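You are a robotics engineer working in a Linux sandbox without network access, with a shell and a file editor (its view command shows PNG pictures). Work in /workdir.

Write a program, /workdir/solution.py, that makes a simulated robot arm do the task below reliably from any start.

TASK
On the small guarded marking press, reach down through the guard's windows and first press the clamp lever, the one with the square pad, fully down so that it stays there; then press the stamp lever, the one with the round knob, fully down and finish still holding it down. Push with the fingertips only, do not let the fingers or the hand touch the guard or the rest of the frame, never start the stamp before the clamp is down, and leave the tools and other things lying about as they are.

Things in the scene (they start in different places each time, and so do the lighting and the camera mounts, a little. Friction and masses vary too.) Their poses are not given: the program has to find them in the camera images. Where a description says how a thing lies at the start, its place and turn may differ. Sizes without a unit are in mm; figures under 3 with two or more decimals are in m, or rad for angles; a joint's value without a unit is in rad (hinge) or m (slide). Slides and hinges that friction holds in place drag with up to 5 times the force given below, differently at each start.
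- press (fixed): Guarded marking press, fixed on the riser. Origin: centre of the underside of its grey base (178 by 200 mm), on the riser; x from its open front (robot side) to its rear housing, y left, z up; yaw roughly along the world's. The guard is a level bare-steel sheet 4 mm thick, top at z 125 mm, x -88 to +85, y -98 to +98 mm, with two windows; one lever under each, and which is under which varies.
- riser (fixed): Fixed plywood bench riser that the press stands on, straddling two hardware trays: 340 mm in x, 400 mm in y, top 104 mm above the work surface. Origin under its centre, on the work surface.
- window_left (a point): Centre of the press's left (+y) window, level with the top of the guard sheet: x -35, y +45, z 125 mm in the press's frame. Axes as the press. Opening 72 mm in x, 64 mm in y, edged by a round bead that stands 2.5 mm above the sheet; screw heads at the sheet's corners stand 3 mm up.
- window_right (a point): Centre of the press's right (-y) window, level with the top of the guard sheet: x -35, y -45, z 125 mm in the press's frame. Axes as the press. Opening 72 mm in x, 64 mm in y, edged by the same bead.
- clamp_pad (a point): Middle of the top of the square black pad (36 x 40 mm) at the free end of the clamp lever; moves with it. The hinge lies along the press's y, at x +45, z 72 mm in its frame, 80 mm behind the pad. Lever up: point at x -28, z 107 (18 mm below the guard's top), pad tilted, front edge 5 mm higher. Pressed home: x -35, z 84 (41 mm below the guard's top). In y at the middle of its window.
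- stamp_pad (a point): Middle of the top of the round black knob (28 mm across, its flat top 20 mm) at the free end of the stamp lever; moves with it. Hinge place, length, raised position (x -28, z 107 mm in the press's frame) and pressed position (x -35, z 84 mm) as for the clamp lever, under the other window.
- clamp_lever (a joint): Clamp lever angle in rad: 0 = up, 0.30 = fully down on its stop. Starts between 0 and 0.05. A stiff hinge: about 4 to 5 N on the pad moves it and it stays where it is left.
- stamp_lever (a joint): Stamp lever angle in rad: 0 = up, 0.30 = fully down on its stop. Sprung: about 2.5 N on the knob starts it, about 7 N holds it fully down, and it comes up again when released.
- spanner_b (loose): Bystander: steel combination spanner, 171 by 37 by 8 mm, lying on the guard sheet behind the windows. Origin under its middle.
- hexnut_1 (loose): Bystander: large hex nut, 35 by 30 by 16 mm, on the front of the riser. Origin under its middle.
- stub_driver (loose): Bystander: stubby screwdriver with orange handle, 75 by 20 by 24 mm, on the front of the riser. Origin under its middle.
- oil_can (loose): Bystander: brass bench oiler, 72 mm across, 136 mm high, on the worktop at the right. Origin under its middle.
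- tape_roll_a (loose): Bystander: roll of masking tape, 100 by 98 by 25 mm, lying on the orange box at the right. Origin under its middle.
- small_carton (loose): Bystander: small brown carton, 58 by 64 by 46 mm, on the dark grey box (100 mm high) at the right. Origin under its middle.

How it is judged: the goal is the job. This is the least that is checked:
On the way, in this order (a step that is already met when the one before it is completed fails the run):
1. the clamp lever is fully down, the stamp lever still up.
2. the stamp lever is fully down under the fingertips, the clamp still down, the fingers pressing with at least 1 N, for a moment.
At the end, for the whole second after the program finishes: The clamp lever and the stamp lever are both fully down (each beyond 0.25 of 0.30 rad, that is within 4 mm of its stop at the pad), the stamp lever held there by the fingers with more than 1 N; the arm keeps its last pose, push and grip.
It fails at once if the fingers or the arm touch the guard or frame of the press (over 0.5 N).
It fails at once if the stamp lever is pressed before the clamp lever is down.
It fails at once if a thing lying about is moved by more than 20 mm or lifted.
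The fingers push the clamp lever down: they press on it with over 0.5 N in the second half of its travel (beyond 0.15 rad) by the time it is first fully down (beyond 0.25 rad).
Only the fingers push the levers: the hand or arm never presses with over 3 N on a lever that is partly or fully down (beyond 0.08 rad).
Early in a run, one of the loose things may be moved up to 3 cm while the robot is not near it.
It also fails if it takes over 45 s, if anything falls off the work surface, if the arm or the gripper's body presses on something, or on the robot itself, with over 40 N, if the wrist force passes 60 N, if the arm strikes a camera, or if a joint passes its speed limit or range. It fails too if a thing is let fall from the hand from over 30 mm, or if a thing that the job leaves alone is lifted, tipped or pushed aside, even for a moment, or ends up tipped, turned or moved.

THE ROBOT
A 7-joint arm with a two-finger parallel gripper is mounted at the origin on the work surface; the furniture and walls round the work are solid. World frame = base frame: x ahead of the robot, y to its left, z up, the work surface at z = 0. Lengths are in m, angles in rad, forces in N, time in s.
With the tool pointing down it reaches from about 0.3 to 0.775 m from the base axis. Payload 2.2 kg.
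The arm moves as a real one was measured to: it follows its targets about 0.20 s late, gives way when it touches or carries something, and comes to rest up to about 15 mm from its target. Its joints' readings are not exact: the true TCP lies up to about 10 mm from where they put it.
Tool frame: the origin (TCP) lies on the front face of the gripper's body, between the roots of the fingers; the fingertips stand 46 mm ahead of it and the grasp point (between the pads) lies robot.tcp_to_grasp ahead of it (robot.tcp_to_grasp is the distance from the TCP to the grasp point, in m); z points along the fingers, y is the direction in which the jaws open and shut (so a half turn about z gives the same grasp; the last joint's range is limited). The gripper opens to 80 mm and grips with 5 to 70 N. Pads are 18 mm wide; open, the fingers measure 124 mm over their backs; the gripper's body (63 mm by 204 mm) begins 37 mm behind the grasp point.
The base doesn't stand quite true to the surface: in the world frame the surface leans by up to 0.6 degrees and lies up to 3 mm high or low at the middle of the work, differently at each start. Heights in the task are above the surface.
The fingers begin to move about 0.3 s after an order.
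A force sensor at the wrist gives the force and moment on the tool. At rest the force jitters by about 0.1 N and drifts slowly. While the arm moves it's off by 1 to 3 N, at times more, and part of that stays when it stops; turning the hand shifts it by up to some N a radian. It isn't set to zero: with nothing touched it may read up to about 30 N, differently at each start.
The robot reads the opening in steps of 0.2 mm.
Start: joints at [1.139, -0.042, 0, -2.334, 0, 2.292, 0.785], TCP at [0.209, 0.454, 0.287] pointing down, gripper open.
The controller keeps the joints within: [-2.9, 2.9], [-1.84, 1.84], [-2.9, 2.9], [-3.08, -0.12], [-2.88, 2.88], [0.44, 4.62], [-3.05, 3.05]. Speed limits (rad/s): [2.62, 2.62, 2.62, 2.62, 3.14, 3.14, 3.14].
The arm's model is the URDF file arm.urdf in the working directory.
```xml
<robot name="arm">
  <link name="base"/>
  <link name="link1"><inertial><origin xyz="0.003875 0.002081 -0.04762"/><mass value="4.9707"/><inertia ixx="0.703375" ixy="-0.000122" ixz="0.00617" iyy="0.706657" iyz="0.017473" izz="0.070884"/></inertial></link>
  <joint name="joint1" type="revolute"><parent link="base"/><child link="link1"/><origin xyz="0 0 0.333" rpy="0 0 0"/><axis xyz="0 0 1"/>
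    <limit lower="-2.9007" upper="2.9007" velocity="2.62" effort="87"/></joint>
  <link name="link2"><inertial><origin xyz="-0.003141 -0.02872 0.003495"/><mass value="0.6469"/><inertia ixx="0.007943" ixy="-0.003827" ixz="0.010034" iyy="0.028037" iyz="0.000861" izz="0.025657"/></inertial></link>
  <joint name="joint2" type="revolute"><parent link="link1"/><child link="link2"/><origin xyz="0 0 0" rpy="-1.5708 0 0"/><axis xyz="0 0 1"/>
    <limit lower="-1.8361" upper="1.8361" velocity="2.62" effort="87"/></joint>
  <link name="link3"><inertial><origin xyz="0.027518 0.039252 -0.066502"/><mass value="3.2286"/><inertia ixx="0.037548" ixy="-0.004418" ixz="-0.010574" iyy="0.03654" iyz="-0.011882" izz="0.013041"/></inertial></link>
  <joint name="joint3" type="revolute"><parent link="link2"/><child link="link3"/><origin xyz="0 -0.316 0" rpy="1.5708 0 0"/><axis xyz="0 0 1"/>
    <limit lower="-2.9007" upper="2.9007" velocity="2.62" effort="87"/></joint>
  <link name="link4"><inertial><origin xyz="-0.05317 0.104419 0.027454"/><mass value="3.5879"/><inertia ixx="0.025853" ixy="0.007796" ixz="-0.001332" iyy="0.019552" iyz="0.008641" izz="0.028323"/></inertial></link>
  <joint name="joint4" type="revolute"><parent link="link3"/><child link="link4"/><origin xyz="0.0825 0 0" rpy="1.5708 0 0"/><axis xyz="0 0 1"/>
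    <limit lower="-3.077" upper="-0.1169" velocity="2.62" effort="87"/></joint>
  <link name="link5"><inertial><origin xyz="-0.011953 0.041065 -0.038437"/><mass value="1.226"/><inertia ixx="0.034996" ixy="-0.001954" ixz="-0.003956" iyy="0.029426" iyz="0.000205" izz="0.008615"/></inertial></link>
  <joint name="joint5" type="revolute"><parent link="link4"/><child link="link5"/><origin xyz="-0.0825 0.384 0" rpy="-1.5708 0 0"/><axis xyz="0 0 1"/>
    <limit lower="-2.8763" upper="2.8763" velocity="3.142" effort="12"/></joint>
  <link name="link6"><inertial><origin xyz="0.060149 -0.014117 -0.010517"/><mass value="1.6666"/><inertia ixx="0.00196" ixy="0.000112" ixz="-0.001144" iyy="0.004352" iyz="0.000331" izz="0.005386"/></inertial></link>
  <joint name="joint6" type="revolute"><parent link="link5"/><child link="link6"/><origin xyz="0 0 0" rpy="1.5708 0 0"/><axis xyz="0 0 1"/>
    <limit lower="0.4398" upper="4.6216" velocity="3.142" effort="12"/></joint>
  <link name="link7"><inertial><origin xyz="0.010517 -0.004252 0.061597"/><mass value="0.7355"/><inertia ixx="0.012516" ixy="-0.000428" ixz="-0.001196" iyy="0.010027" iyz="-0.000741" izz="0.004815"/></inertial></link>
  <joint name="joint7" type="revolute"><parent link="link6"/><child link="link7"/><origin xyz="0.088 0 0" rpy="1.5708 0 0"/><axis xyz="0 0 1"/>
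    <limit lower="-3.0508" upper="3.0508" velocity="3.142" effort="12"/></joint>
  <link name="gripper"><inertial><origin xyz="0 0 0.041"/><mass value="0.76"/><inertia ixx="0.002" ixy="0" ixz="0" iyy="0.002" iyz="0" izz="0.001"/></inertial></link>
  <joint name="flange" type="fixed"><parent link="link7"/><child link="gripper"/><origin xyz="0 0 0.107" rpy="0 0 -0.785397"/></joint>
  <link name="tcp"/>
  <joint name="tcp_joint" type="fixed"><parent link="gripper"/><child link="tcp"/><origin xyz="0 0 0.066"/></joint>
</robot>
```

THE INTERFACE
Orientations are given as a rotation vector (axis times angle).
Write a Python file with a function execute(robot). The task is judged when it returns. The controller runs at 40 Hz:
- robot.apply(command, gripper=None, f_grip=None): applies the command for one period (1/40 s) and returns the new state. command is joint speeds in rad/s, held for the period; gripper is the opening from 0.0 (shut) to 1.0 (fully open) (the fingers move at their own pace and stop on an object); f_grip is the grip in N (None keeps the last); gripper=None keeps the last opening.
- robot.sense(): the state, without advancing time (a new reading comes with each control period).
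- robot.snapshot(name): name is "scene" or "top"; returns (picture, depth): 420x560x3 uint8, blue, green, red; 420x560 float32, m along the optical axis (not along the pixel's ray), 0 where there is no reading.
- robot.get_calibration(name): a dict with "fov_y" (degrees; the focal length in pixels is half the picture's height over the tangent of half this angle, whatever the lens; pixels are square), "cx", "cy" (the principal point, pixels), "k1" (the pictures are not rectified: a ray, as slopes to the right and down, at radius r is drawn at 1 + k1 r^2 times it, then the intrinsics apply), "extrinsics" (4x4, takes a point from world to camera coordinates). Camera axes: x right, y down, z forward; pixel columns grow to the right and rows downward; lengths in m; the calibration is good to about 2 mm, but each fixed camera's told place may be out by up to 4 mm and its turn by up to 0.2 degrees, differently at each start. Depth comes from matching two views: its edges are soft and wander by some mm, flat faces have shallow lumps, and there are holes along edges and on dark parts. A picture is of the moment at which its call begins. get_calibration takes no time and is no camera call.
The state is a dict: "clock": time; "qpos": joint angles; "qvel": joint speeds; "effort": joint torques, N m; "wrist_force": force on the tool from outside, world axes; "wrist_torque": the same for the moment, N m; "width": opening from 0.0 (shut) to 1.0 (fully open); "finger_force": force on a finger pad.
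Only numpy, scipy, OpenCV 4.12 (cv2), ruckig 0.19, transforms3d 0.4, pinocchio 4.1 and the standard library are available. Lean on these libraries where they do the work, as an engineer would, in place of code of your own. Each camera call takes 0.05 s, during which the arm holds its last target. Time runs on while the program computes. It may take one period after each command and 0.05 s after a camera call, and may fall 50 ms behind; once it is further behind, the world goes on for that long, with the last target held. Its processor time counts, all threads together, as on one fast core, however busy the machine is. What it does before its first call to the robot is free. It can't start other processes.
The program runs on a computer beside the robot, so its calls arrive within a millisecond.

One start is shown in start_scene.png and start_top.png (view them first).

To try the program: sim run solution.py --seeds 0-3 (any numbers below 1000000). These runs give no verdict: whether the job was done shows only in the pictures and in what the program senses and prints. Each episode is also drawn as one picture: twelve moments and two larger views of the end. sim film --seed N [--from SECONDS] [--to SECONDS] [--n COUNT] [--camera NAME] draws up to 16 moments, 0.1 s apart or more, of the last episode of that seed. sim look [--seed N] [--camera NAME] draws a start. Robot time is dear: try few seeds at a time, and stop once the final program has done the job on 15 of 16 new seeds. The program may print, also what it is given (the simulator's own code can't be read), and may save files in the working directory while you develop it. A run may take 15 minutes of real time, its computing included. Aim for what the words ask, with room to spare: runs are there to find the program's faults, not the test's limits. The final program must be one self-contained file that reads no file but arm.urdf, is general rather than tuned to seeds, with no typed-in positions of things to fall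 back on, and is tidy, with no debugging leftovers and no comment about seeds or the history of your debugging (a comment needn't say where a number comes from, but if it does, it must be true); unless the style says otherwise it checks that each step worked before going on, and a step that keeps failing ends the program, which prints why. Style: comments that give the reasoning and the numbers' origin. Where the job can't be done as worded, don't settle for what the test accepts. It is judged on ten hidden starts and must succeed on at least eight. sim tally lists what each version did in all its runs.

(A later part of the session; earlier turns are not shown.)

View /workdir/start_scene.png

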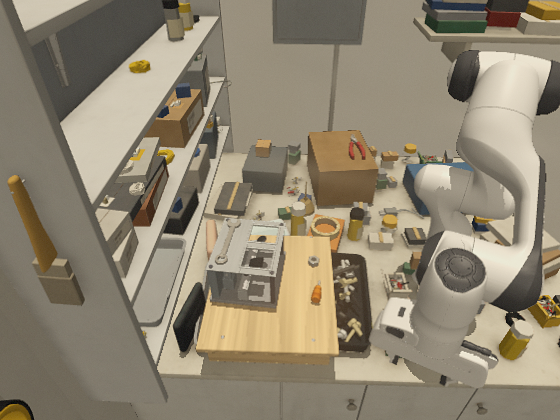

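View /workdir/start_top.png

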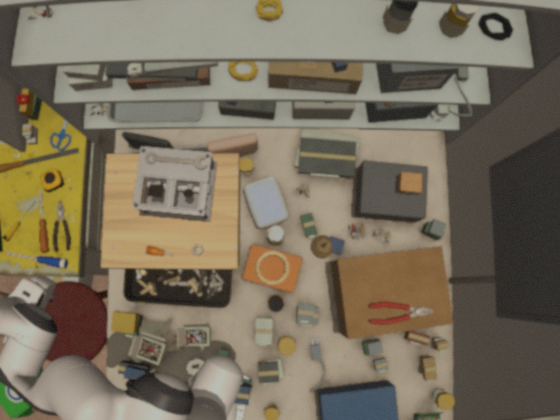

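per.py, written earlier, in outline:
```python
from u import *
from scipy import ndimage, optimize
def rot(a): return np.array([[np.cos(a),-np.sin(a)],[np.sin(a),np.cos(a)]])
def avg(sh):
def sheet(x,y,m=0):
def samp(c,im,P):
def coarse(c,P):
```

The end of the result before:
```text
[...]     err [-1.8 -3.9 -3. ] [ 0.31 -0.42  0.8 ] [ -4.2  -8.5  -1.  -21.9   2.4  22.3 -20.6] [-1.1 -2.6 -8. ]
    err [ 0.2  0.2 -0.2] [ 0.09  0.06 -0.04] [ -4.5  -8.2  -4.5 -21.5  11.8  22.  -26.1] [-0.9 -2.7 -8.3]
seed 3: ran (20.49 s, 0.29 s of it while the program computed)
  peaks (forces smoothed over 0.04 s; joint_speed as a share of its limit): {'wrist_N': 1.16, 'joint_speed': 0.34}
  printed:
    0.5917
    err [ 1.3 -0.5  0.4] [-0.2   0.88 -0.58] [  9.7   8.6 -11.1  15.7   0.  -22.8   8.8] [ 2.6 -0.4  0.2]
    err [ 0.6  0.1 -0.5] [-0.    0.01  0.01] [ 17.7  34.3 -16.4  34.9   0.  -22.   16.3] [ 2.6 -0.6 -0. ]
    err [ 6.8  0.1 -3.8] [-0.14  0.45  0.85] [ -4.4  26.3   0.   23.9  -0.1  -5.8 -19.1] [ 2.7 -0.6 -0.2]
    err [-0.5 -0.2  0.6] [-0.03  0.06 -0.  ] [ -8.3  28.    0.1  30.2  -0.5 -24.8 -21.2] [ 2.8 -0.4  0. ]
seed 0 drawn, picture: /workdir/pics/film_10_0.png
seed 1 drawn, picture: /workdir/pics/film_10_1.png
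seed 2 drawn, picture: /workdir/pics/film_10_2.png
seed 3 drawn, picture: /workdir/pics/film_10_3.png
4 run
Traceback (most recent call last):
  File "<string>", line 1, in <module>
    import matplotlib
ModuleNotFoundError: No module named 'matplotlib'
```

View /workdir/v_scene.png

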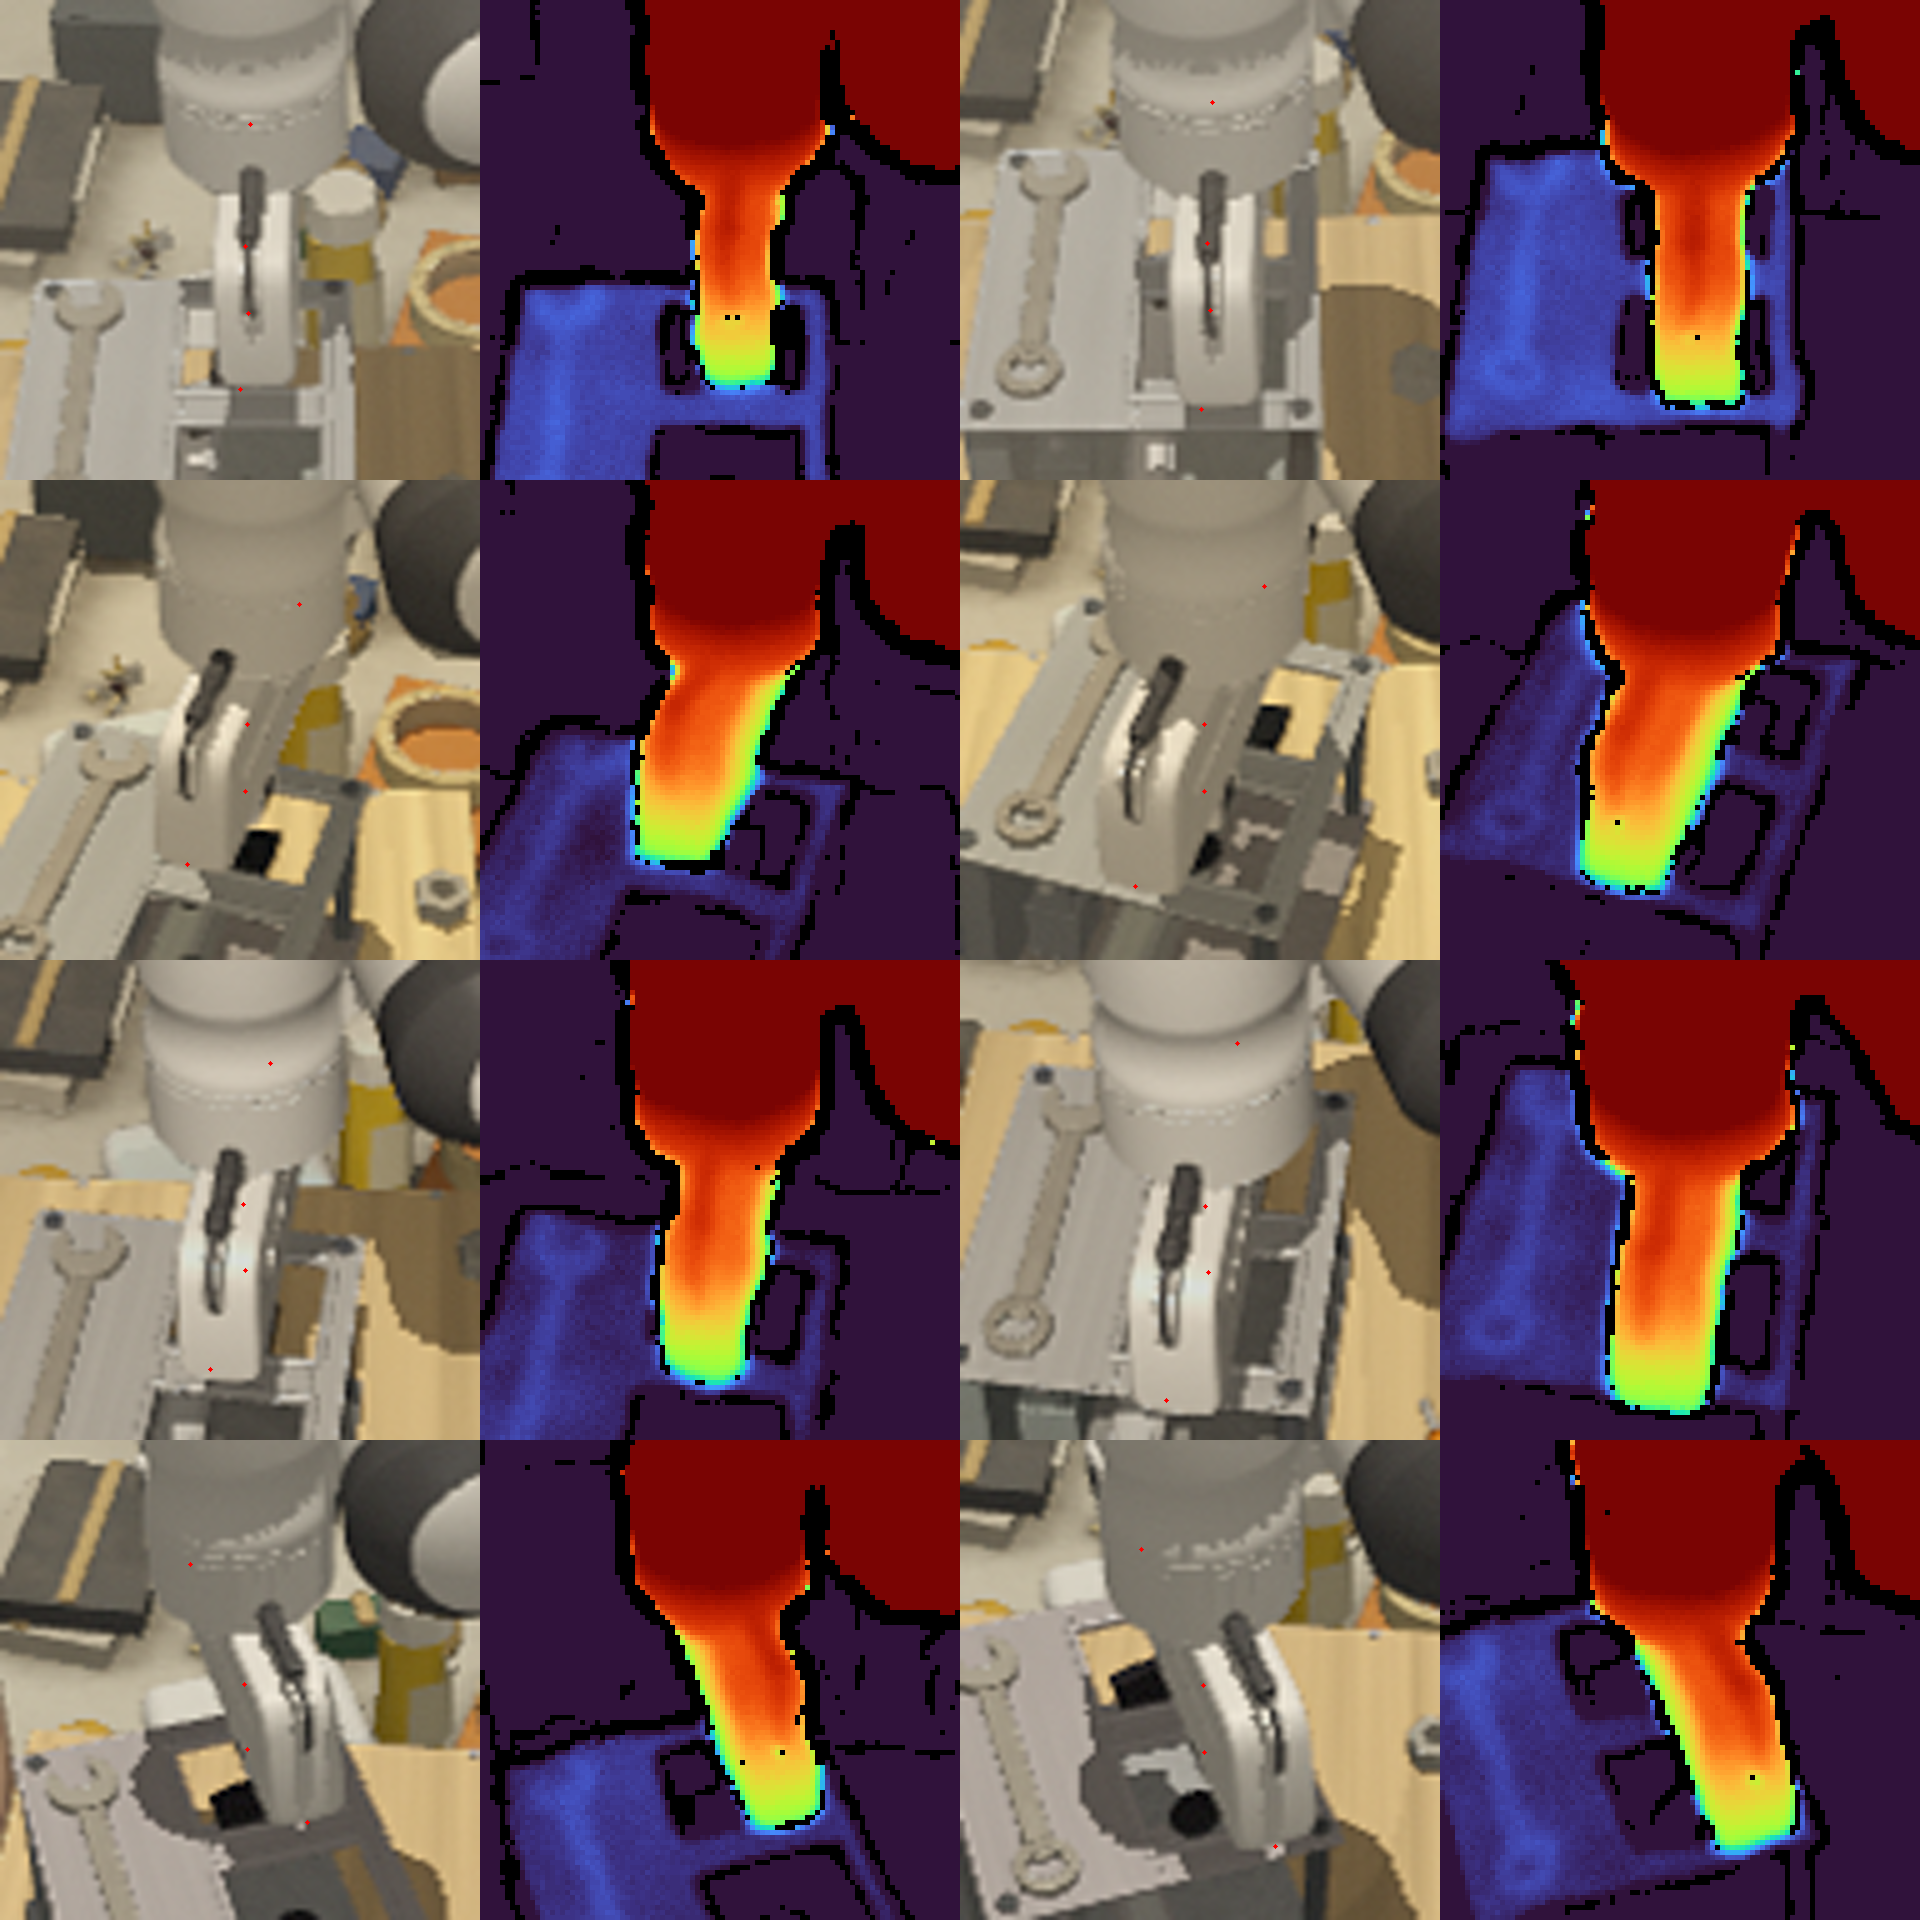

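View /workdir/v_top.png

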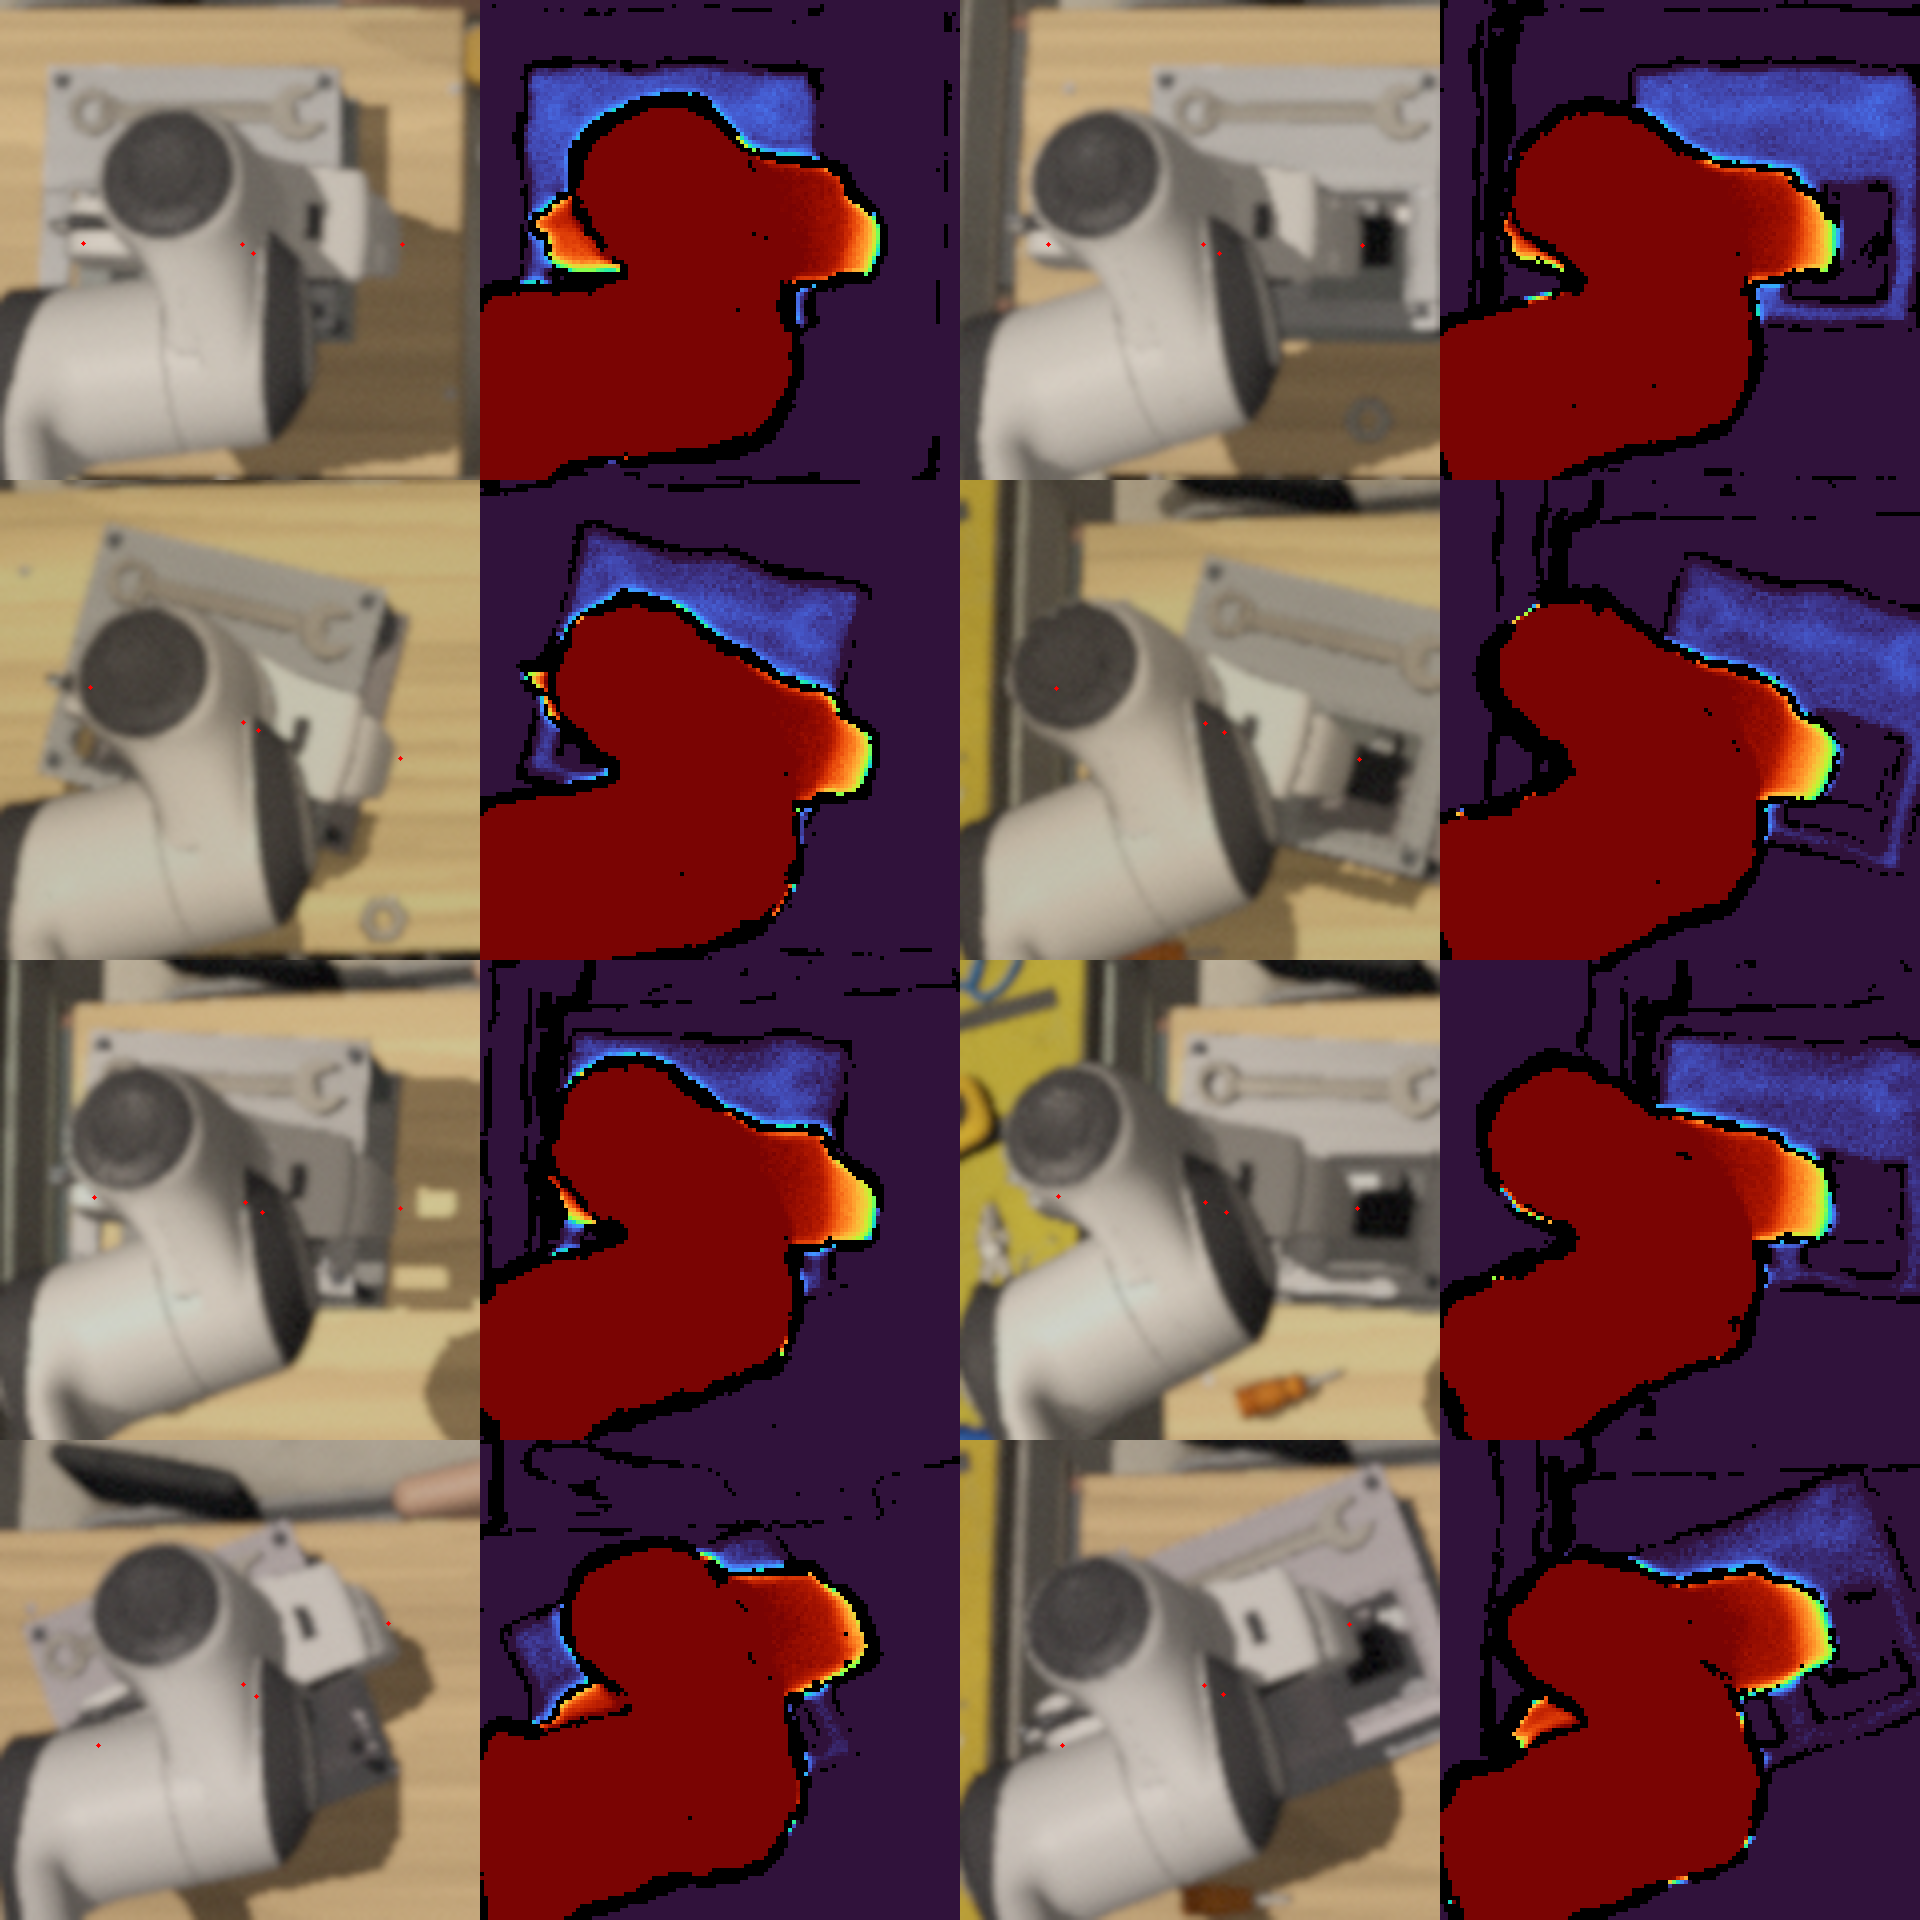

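```bash
cd /workdir; cat > w.py <<'E'
from per import *
np.set_printoptions(precision=1,suppress=True,linewidth=220)
for i in range(4):
  D=L(f'h{i}')
  for h in D['h'][1::2]:
      c=D['scenec']; im,d=avg(h['scene']); T=h['T']; P=(cloud(c,d)-T[:3,3]).reshape(-1,3)
      cam=np.linalg.inv(c['extrinsics'])[:3,3]-T[:3,3]; v=cam[:2]/np.linalg.norm(cam[:2])
      r=np.hypot(P[:,0],P[:,1]); o=[]
      for z in np.arange(.07,.2,.01):
        m=(abs(P[:,2]-z)<.005)&(r<.062)&(P[:,:2]@v>.55*r); Q=P[m]
        if len(Q)<10: o.append([z*1e3,0,0,0,0]);continue
        s=optimize.least_squares(lambda p:np.hypot(*(Q[:,:2]-p[:2]).T)-p[2]-p[3]*(Q[:,2]-z),[0,0,.044,0],loss='soft_l1',f_scale=.001)
        o.append(np.r_[z,s.x[0],s.x[1]+s.x[2],s.x[2],s.fun.std()]*1e3)
      print(i);print(np.array(o).T[(i>0):])
import pinocchio as pin
M=pin.buildModelFromUrdf('arm.urdf'); DA=M.createData(); FR=M.getFrameId('tcp')
def fk(q): pin.framesForwardKinematics(M,DA,q); return DA.oMf[FR].copy()
D=L('h0')
for qc,s in D['log'][::10]: print('%.2f'%s['clock'],fk(qc).translation*1e3,fk(s['qpos']).translation*1e3,(qc-s['qpos'])*1e3,s['qvel']*1e3,s['wrist_force'],'%.3f'%s['width'])
E
python3 w.py
```

View /workdir/pics/film_10_3.png

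```text
0
[[ 70.   80.   90.  100.  110.  120.  130.  140.  150.  160.  170.  180.  190. ]
 [ -6.9  -8.   -8.2  -7.9  -7.2  -7.5  -7.4  -6.7  -7.1  -7.1  -6.4  -6.8  -6.5]
 [ 52.6  46.4  44.1  43.4  44.2  44.8  42.1  39.8  41.3  43.5  44.3  44.1  43.2]
 [ 22.1  34.5  43.9  46.4  44.3  41.6  40.8  41.4  39.7  40.   40.7  40.   40.5]
 [  4.3   4.5   2.9   0.8   0.8   0.7   0.8   0.7   0.7   0.6   0.7   0.7   0.9]]
0
[[ 70.   80.   90.  100.  110.  120.  130.  140.  150.  160.  170.  180.  190. ]
 [ -4.8  -7.1  -7.3  -7.2  -7.   -7.4  -7.9  -7.6  -6.7  -5.9  -5.3  -5.1  -5.1]
 [ 52.4  47.9  45.7  45.3  45.1  44.1  41.7  40.5  41.3  42.7  43.   43.4  44. ]
 [ 24.8  31.   38.1  40.8  42.3  43.3  42.1  40.1  41.9  43.9  44.   42.   39.7]
 [  4.6   4.4   1.2   0.8   0.9   0.7   0.7   0.6   0.7   0.7   0.7   0.8   0.6]]
1
[[ 1.9 -1.5 -2.3 -1.7 -0.9 -0.4 -0.   0.6  0.9  0.5  1.   0.7  0.1]
 [48.5 45.9 43.9 44.1 44.5 43.2 39.9 39.4 41.3 42.9 43.2 42.4 41.2]
 [30.8 41.4 43.8 41.2 41.1 42.3 44.5 44.1 42.1 44.  45.7 45.  44.8]
 [ 4.9  4.1  0.6  0.8  0.9  0.8  0.8  0.8  0.8  0.7  0.6  2.2  0.6]]
1
[[ 1.2 -1.6 -2.  -1.2 -0.4 -0.   0.2  1.1  1.2  0.5  0.2  0.1  0.7]
 [48.4 46.3 45.2 44.4 43.8 42.  39.8 40.1 42.5 43.8 44.  44.1 43. ]
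 [29.3 39.2 40.9 43.4 45.2 45.4 42.9 40.3 39.8 41.5 40.6 39.3 38.9]
 [ 4.8  4.2  0.5  0.5  0.6  0.7  0.7  0.7  0.6  0.6  0.5  0.6  0.6]]
2
[[-3.5 -4.1 -4.3 -4.6 -4.3 -4.3 -3.2 -2.9 -2.9 -2.6 -2.6 -2.2 -1.9]
 [49.7 48.7 47.1 46.9 47.1 46.2 43.9 43.5 45.3 46.7 47.  46.8 46.2]
 [30.8 37.7 41.3 42.6 43.5 42.  40.5 40.  39.7 41.3 42.8 42.1 40.8]
 [ 3.7  3.2  1.   1.   0.8  0.9  0.8  0.6  0.6  0.7  1.4  0.7  0.8]]
2
[[-2.5 -5.1 -5.4 -5.4 -4.1 -3.4 -2.9 -2.2 -2.4 -2.2 -0.7  0.3 -1. ]
 [49.4 48.3 47.4 47.6 47.3 45.6 43.5 43.6 45.6 46.5 46.2 45.7 45.4]
 [30.8 40.4 43.6 42.3 42.  42.1 41.1 41.8 41.5 42.1 45.7 49.2 47.2]
 [ 4.4  3.7  0.6  0.7  0.8  0.7  0.8  1.1  1.   0.8  0.6  0.6  0.8]]
3
[[-9.8 -4.4 -1.8 -1.5 -1.9 -2.4 -1.2  1.   1.6  0.1 -1.2 -1.6 -0.6]
 [48.1 45.9 45.1 44.2 43.7 43.4 40.7 39.1 41.4 44.2 44.2 43.  41.7]
 [26.9 36.2 40.4 41.5 40.7 40.  40.6 43.3 43.3 39.6 37.6 38.3 42.1]
 [ 5.1  4.3  1.1  0.6  0.6  0.7  0.8  0.7  2.8  2.4  2.7  3.3  3.8]]
3
[[-7.8 -3.5 -0.3  0.7  0.8 -0.4 -1.7 -1.   0.3  1.1  1.5  1.7  1.4]
 [48.5 46.1 44.1 44.3 44.5 43.6 41.5 40.3 41.9 43.8 44.  43.9 43.2]
 [24.9 35.1 42.  42.6 43.  42.1 39.1 37.2 38.1 40.1 40.9 39.9 40.7]
 [ 5.2  4.7  0.9  0.8  0.7  0.7  0.8  0.7  0.5  0.5  0.6  0.7  0.9]]
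0.62 [209.4 454.2 287.1] [209.4 454.2 287.1] [ 0.  -0.   0.   0.   0.  -0.1 -0. ] [-0.3 -0.2  0.3 -0.6 -0.9  0.1  0. ] [ 3.   5.6 -9.3] 1.000
0.87 [209.9 455.5 304.8] [209.4 454.2 287.1] [ -0.  -22.5   0.   24.2   0.  -46.8  -0. ] [ 0.8  2.4  0.8  4.3 -0.7 -0.6  0.1] [ 2.8  5.4 -9.9] 1.000
1.12 [210.  455.5 348.8] [210.8 457.4 303.5] [   0.   -63.8   -0.    51.2   -0.  -112.    -0. ] [  -0.8 -156.    -0.   250.2    1.1 -421.    -0.4] [  2.1   6.5 -10.6] 0.774
1.37 [209.4 454.2 367.1] [211.4 458.6 347.8] [  0.  -32.3   0.   16.4   0.  -51.4   0. ] [   0.2 -212.9    0.3  150.2    0.4 -314.8    0.2] [ 2.8  7.9 -9.5] 0.464
1.62 [214.7 451.5 366.9] [210.3 456.  363.6] [-12.   -5.9   0.2   4.5  -0.  -19.3   1.6] [ 1.2  1.9 -6.7  0.1 -1.1 -7.7  0.7] [ 2.6  5.8 -9.1] 0.154
1.87 [249. 432. 366.] [220.4 450.9 363.5] [-70.6  -8.9   2.5  -1.3  -0.  -14.9  12.4] [-221.8    0.2   -5.6   -0.4   -0.3   -1.5   -1.4] [ 2.6  5.9 -9.3] 0.006
2.12 [314.7 383.4 364. ] [266.4 425.3 363.5] [-133.3  -15.1    5.7  -13.3   -0.    -8.8   32.6] [-590.9    0.6  -17.     0.     0.1    0.3   33.4] [ 1.4  6.  -7.7] 0.006
2.37 [388.5 302.4 361.4] [341.4 366.8 362.2] [-170.2  -23.5   10.2  -27.    -0.    -0.7   48.7] [-866.1    0.2  -16.1  -25.3   -0.1   -0.3   75.8] [  2.6   6.7 -10.1] 0.006
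2.62 [443.3 205.2 358.6] [415.1 276.4 358.6] [-167.3  -32.1   13.5  -35.8   -0.     7.6   57.3] [-942.9    1.4   -8.1  -35.3   -0.3   -0.    99.2] [  4.7   4.5 -10.1] 0.006
2.87 [469.9 122.1 356.4] [463.3 177.5 354.6] [-126.2  -38.9   14.7  -40.4   -0.    14.1   56.2] [-786.2    0.1    0.1  -32.9    1.     0.3  101.3] [ 6.1  2.4 -8.8] 0.006
3.12 [477.9  76.1 355.3] [483.  101.8 351.7] [-64.6 -41.   14.7 -39.4  -0.   17.6  46.2] [-460.   -17.4    0.7  -33.9    0.9    0.4   81.5] [  6.6   3.1 -10.4] 0.006
3.37 [479.  66. 355.] [486.7  67.6 351.1] [-15.6 -36.2  14.7 -33.7  -0.   18.4  32.2] [-113.   -20.8   -0.1  -22.5   -0.3    1.    53.8] [ 5.3  1.8 -9.7] 0.006
3.62 [479.2  66.  352.3] [486.1  64.6 351.3] [ -9.  -29.8  13.8 -34.4  -0.   25.5  21.3] [-0.6 -3.3  9.9 -7.9 -0.1  0.7 24.8] [ 5.1  3.6 -9.8] 0.006
3.87 [479.8  66.1 337.8] [484.8  64.9 347.8] [ -9.  -11.3  12.9 -44.6  -0.   54.2  18.8] [ -0.5  -0.6  -0.3 -89.6   0.1 109.    1.7] [ 5.9  3.5 -9.5] 0.006
4.12 [479.8  66.1 316.9] [481.7  64.5 334.6] [ -9.   12.   12.9 -39.6  -0.   66.6  18.6] [   0.    53.     0.2 -149.4    0.7  218.2    0.5] [ 5.8  2.6 -9. ] 0.006
4.37 [479.2  66.  302.6] [480.3  64.3 314.1] [ -9.    8.3  12.9 -27.1  -0.   50.5  18.6] [  0.  102.3   0.  -99.1  -0.1 187.8  -0. ] [  4.6   3.7 -10.3] 0.006
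4.62 [479.  66. 300.] [480.   64.3 301.5] [ -9.   -6.4  12.9 -16.1  -0.   27.4  18.6] [ -0.8  34.7   1.2 -20.9   0.6  50.    0.6] [ 5.3  3.1 -9.9] 0.006
4.87 [479.  66. 300.] [480.2  64.3 300.3] [ -9.   -8.6  12.9 -15.   -0.   23.8  18.6] [-0.1  0.4 -0.1 -1.3  1.   3.1  0.7] [ 5.3  3.4 -9.4] 0.006
5.12 [479.  66. 300.] [480.2  64.3 300.3] [ -8.9  -8.6  12.9 -15.   -0.   23.7  18.6] [-0.2  0.3  0.2 -2.4 -0.   0.7 -0. ] [ 5.3  3.4 -9.5] 0.006
5.37 [479.  66. 300.] [480.2  64.3 300.3] [ -9.   -8.6  12.9 -15.   -0.   23.7  18.6] [-0.2 -0.1  0.3  1.  -0.1  0.3  0. ] [ 5.5  3.4 -9.4] 0.006
5.92 [478.4  66.7 299.9] [480.5  64.5 300.5] [-13.  -12.5  18.4 -21.7  -0.   31.9  24.7] [ 0.7  0.9  7.1 -4.6 -0.2 29.5 27.5] [ 5.6  3.3 -9.3] 0.006
6.17 [477.6  67.1 299.7] [480.8  66.1 299.8] [-17.5 -16.8  20.8 -25.   -0.   30.9  22.7] [  0.4   0.7  13.9 -19.    0.   39.6  33.8] [ 5.   3.3 -9.2] 0.006
6.42 [476.7  66.8 300.1] [480.6  66.8 298.7] [-19.  -21.1  20.4 -25.8  -0.   27.1  19.4] [-17.8  -0.4  15.2 -11.3  -1.5  21.2  11.6] [ 5.2  3.5 -9.8] 0.006
6.67 [475.9  66.5 300.8] [480.6  66.4 298.3] [-17.3 -25.4  19.2 -27.3  -0.   24.7  18.3] [-13.1   0.6   8.3  -2.9   0.7   8.2   3.5] [ 5.6  3.2 -9.5] 0.006
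6.92 [475.1  66.4 301.7] [480.7  66.2 298.2] [-16.1 -29.7  18.4 -29.6  -0.   23.6  18. ] [-4.2  0.   3.3  0.5  0.2  0.6  1.7] [ 5.2  3.4 -9.5] 0.006
7.17 [474.2  66.3 302.6] [480.7  66.2 298.2] [-15.7 -34.   18.  -32.2  -0.   23.   17.7] [-0.9 -0.5  0.7 -0.3 -0.7 -0.5 -0.2] [ 5.4  3.5 -9.4] 0.006
7.42 [473.4  66.1 303.4] [480.5  66.2 298.4] [-15.6 -37.   17.8 -34.   -0.   22.6  17.6] [ -0.1 -10.6  -0.3  -7.2   0.8   0.7   0.3] [ 5.1  3.6 -9.6] 0.006
7.67 [472.8  66.  304. ] [479.8  66.1 299.3] [-15.6 -36.2  17.8 -33.6  -0.1  22.2  17.5] [  0.6 -16.2  -0.7  -8.8   0.9   0.    0.7] [ 5.4  3.5 -9.9] 0.006
8.22 [473.5  70.3 303.9] [479.1  66.1 299.9] [ -7.1 -28.5  17.6 -26.4   0.   20.5  25.1] [-0.3  0.   6.8 -0.1  1.1 -0.7  6.8] [ 5.4  3.4 -9.4] 0.006
8.47 [476.5  93.3 303. ] [478.3  71.5 299.9] [36.9 -4.9  8.2 -0.7  0.3 12.1 54.8] [ 62.4   0.1  46.6  -1.   -1.3  -0.8 108.3] [ 4.8  2.5 -9.5] 0.006
8.72 [478.9 127.5 301.5] [474.4  96.6 300.3] [56.5 28.7  2.6 35.1  0.8 -0.2 67.6] [273.6  20.6  13.4  38.2  -0.2  -1.1 253.8] [ 5.5  2.6 -7.9] 0.006
8.97 [479.1 151.5 300.3] [473.2 131.2 300.6] [35.  34.2  0.5 39.8  1.1 -8.7 47.6] [230.2 107.9   2.7 104.8  -0.8   0.1 207.9] [ 4.5  2.1 -8. ] 0.006
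9.22 [479. 156. 300.] [474.5 150.2 298.2] [  7.6  15.2   0.4  23.7   1.1 -10.3  22.5] [55.8 62.9 -0.8 53.5 -0.6 -0.1 53.3] [  5.1   3.  -10. ] 0.006
9.47 [479. 156. 300.] [475.9 152.1 297.3] [  5.    8.    0.4  17.5   1.2 -10.3  19.4] [ 0.8  3.8  1.6  5.8  0.2 -0.5 -0.8] [ 5.4  3.3 -9.4] 0.006
9.72 [479. 156. 300.] [476.1 152.1 297.4] [  5.    7.9   0.4  17.    1.1 -10.3  19.3] [-0.8 -0.9 -0.6  0.  -0.2 -0.2 -0.8] [ 5.3  3.2 -9.5] 0.006
9.97 [479. 156. 300.] [476.1 152.1 297.4] [  5.    7.9   0.4  17.    1.1 -10.3  19.3] [ 0.1  0.4  0.8 -0.8  0.3 -0.4  0. ] [ 5.1  3.2 -9.7] 0.006
10.52 [480.3 157.7 301.1] [476.3 152.2 297.7] [  7.2  11.3   0.6  23.8   1.7 -14.9  25.9] [-0.   2.9  0.6 13.   0.4 -1.3 23.6] [ 5.4  3.2 -9.5] 0.006
10.77 [481.2 159.5 302. ] [478.1 152.9 299. ] [  9.5  12.6   0.8  25.4   2.2 -20.1  26.3] [ 5.  13.2  1.3 25.2 -0.1  0.2 26.2] [ 5.   3.1 -9.1] 0.006
11.02 [481.3 160.8 302.4] [479.3 154.5 299.4] [  9.   10.9   1.   24.5   2.8 -25.2  23.8] [12.  13.4  0.1 15.9  0.1 -2.9 20.4] [ 5.6  3.2 -9.4] 0.006
11.27 [481.1 161.2 302.7] [479.5 155.7 299.5] [  7.7   8.9   1.2  22.9   3.4 -26.1  21.4] [  3.6   4.2  -0.4  10.1   0.6 -18.9   7.1] [ 5.2  3.3 -9.5] 0.006
11.52 [480.9 161.3 302.9] [479.4 155.9 299.8] [  7.3   8.2   1.4  21.5   4.  -24.5  20.4] [  0.9   0.6   0.6   5.5   0.3 -12.2   2.4] [ 5.2  3.3 -9.7] 0.006
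11.77 [480.7 161.4 303. ] [479.3 155.9 299.9] [  7.1   7.8   1.6  20.8   4.5 -23.4  20. ] [ 0.4  1.4  1.8 -0.1  0.3 -3.1  0.2] [ 5.3  3.2 -9.6] 0.006
12.02 [480.5 161.4 303. ] [479.2 155.9 299.9] [  6.9   7.4   1.8  20.4   5.1 -23.1  19.8] [ 0.6 -0.2 -0.3 -0.7 -0.8 -2.1 -0.1] [ 5.4  3.3 -9.8] 0.006
12.27 [480.4 161.5 303.1] [479.2 155.9 299.8] [  6.7   7.    2.   20.2   5.7 -23.   19.6] [-0.  -0.  -0.2  0.1  0.2  0.1  0.4] [ 5.3  3.1 -9.6] 0.006
12.82 [480.4 161.5 305.5] [479.2 155.9 300. ] [  6.7   3.5   2.1  22.2   5.8 -28.1  19.5] [  0.2   1.6   0.7  12.1   0.6 -17.5   1. ] [ 5.3  3.2 -9.9] 0.006
13.07 [480.3 161.5 308.6] [480.  156.2 301.8] [  6.7  -0.7   2.1  20.3   5.9 -29.3  19.4] [  0.9  -0.2   0.2  25.6  -0.8 -30.    0.4] [ 5.8  3.5 -9.6] 0.006
13.32 [480.3 161.5 311.6] [480.9 156.5 304. ] [  6.6  -4.9   2.1  17.4   6.  -29.5  19.3] [ -0.1   1.1  -1.   24.1   0.  -30.9   0.1] [ 5.6  2.9 -9.7] 0.006
13.57 [480.3 161.5 314.6] [481.7 156.8 306.1] [  6.6  -9.1   2.1  14.8   6.1 -29.8  19.2] [  0.4  -0.3   0.1  24.4   0.3 -30.8   1.2] [ 5.   3.6 -9.7] 0.006
13.82 [480.2 161.5 317.7] [482.5 157.1 308.2] [  6.5 -13.1   2.1  12.2   6.2 -30.1  19.2] [  0.   -1.8   0.1  24.9   0.4 -30.8   0.2] [ 5.2  3.  -9.7] 0.006
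14.07 [480.2 161.5 320.7] [483.4 157.3 310.3] [  6.5 -17.1   2.1   9.6   6.3 -30.3  19.1] [  0.    0.4  -1.   25.6  -0.6 -30.4  -0.7] [ 5.4  3.8 -9.3] 0.006
14.32 [480.2 161.5 323.7] [484.1 157.6 312.6] [  6.5 -20.6   2.1   7.4   6.4 -30.5  19. ] [ -0.6  -7.7   0.1  22.9   0.3 -31.5   1.3] [ 5.1  3.5 -9.4] 0.006
14.57 [480.1 161.4 326.7] [484.3 157.7 315.6] [  6.4 -21.2   2.1   6.7   6.5 -30.3  19. ] [ -0.1 -17.9   0.2  15.9  -0.6 -31.5   0.5] [ 5.5  3.1 -9.4] 0.006
14.82 [480.1 161.4 329.8] [484.3 157.7 318.7] [  6.4 -20.9   2.1   6.9   6.5 -30.1  18.9] [  1.9 -16.5   0.4  15.1   0.8 -31.1   0.5] [ 5.2  3.6 -9.4] 0.006
15.07 [480.1 161.4 332.8] [484.3 157.7 321.7] [  6.4 -20.7   2.1   7.    6.6 -30.   18.9] [  0.5 -15.7  -0.4  16.2  -0.6 -30.7  -0.2] [ 5.2  3.6 -9.4] 0.006
15.32 [480.  161.4 335.8] [484.3 157.7 324.7] [  6.4 -20.6   2.1   7.2   6.7 -30.   18.8] [  0.7 -15.2  -0.8  16.   -1.1 -32.   -0.4] [ 5.2  3.2 -9.8] 0.006
15.57 [480.  161.4 338.8] [484.3 157.7 327.8] [  6.3 -20.4   2.1   7.3   6.8 -29.9  18.8] [ -0.6 -14.2  -0.9  16.4   0.6 -30.7   1.5] [ 5.6  3.1 -9.6] 0.006
15.82 [480.  161.4 337. ] [484.3 157.7 330.3] [  6.4 -15.1   2.1   1.7   6.7 -19.6  18.8] [-0.3 -4.  -0.5  1.3  1.6  1.6  0.8] [ 5.5  3.3 -9.4] 0.006
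16.07 [480.  161.4 334. ] [484.3 157.7 330.3] [  6.4 -11.4   2.1  -2.4   6.6 -11.9  18.8] [-0.5  0.8 -0.9  1.2  1.  -0.  -1.6] [ 5.6  3.3 -9.7] 0.006
16.32 [480.1 161.4 331. ] [484.3 157.7 330.3] [ 6.4 -7.8  2.1 -6.5  6.6 -4.2 18.9] [-0.1 -0.3  0.3  0.5  0.3  1.4 -0.1] [ 5.4  3.5 -9.7] 0.006
16.57 [480.1 161.4 327.9] [484.2 157.6 330.1] [  6.4  -4.1   2.1 -10.2   6.5   3.6  19. ] [-0.1  3.4  0.3 -6.1 -0.8  0.3 -1.1] [ 5.5  3.6 -9.5] 0.006
16.82 [480.1 161.5 324.9] [483.5 157.4 327.9] [  6.4  -2.7   2.1 -11.9   6.4  11.3  19. ] [ 0.9 14.4  0.1 -9.3 -0.1  0.3  0.4] [ 5.7  3.6 -9.3] 0.006
17.07 [480.2 161.5 321.9] [482.9 157.2 325. ] [  6.5  -2.8   2.1 -13.9   6.3  19.1  19.1] [-0.6 15.4 -0.7 -7.4  0.5 -0.6 -0.4] [ 5.5  2.8 -9.5] 0.006
17.32 [480.2 161.5 318.9] [482.3 157.  322.3] [  6.5  -2.6   2.1 -16.    6.2  26.8  19.2] [ 0.1 14.9 -1.1 -5.9  0.1  0.6  0.4] [ 5.4  3.3 -9.5] 0.006
17.57 [480.2 161.5 315.8] [482.1 157.  319.6] [  6.5  -2.5   2.1 -17.3   6.1  31.1  19.2] [ -0.1  16.6  -0.  -13.8   0.1  26.9   0.1] [  5.2   4.1 -10.3] 0.006
17.82 [480.3 161.5 312.8] [482.1 157.  316.5] [  6.5  -2.5   2.1 -17.3   6.1  31.3  19.3] [ -0.3  17.2   0.7 -15.1  -1.   31.    0.2] [ 5.3  3.2 -9.5] 0.006
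18.07 [480.3 161.5 309.8] [482.2 157.  313.5] [  6.5  -2.5   2.1 -17.3   6.   31.4  19.4] [  0.2  16.5   1.1 -14.6   0.8  30.   -0.9] [ 5.3  3.9 -9.2] 0.006
18.32 [480.4 161.5 306.8] [482.2 157.  310.5] [  6.5  -2.3   2.1 -17.2   5.9  31.4  19.4] [  0.4  15.8  -0.3 -14.    0.3  29.4   1.1] [ 5.5  3.4 -9.4] 0.006
18.57 [480.4 161.5 303.7] [482.3 157.  307.4] [  6.6  -2.2   2.1 -17.1   5.8  31.5  19.4] [  0.1  18.4   1.5 -14.3   0.9  31.6  -0. ] [ 5.2  3.6 -9.1] 0.006
18.82 [480.4 161.5 303.4] [482.3 157.  304.8] [  6.6  -5.6   2.1 -14.8   5.8  26.1  19.4] [-0.5  9.2  0.3 -3.3 -1.6  9.9  0.2] [ 5.3  4.  -9.5] 0.006
19.07 [480.4 161.5 303.4] [482.4 157.  304.5] [  6.6  -6.2   2.1 -14.7   5.8  25.5  19.4] [-1.  -0.9  0.9 -0.4  0.5  0.5  0.4] [ 5.4  3.4 -9.6] 0.006
```

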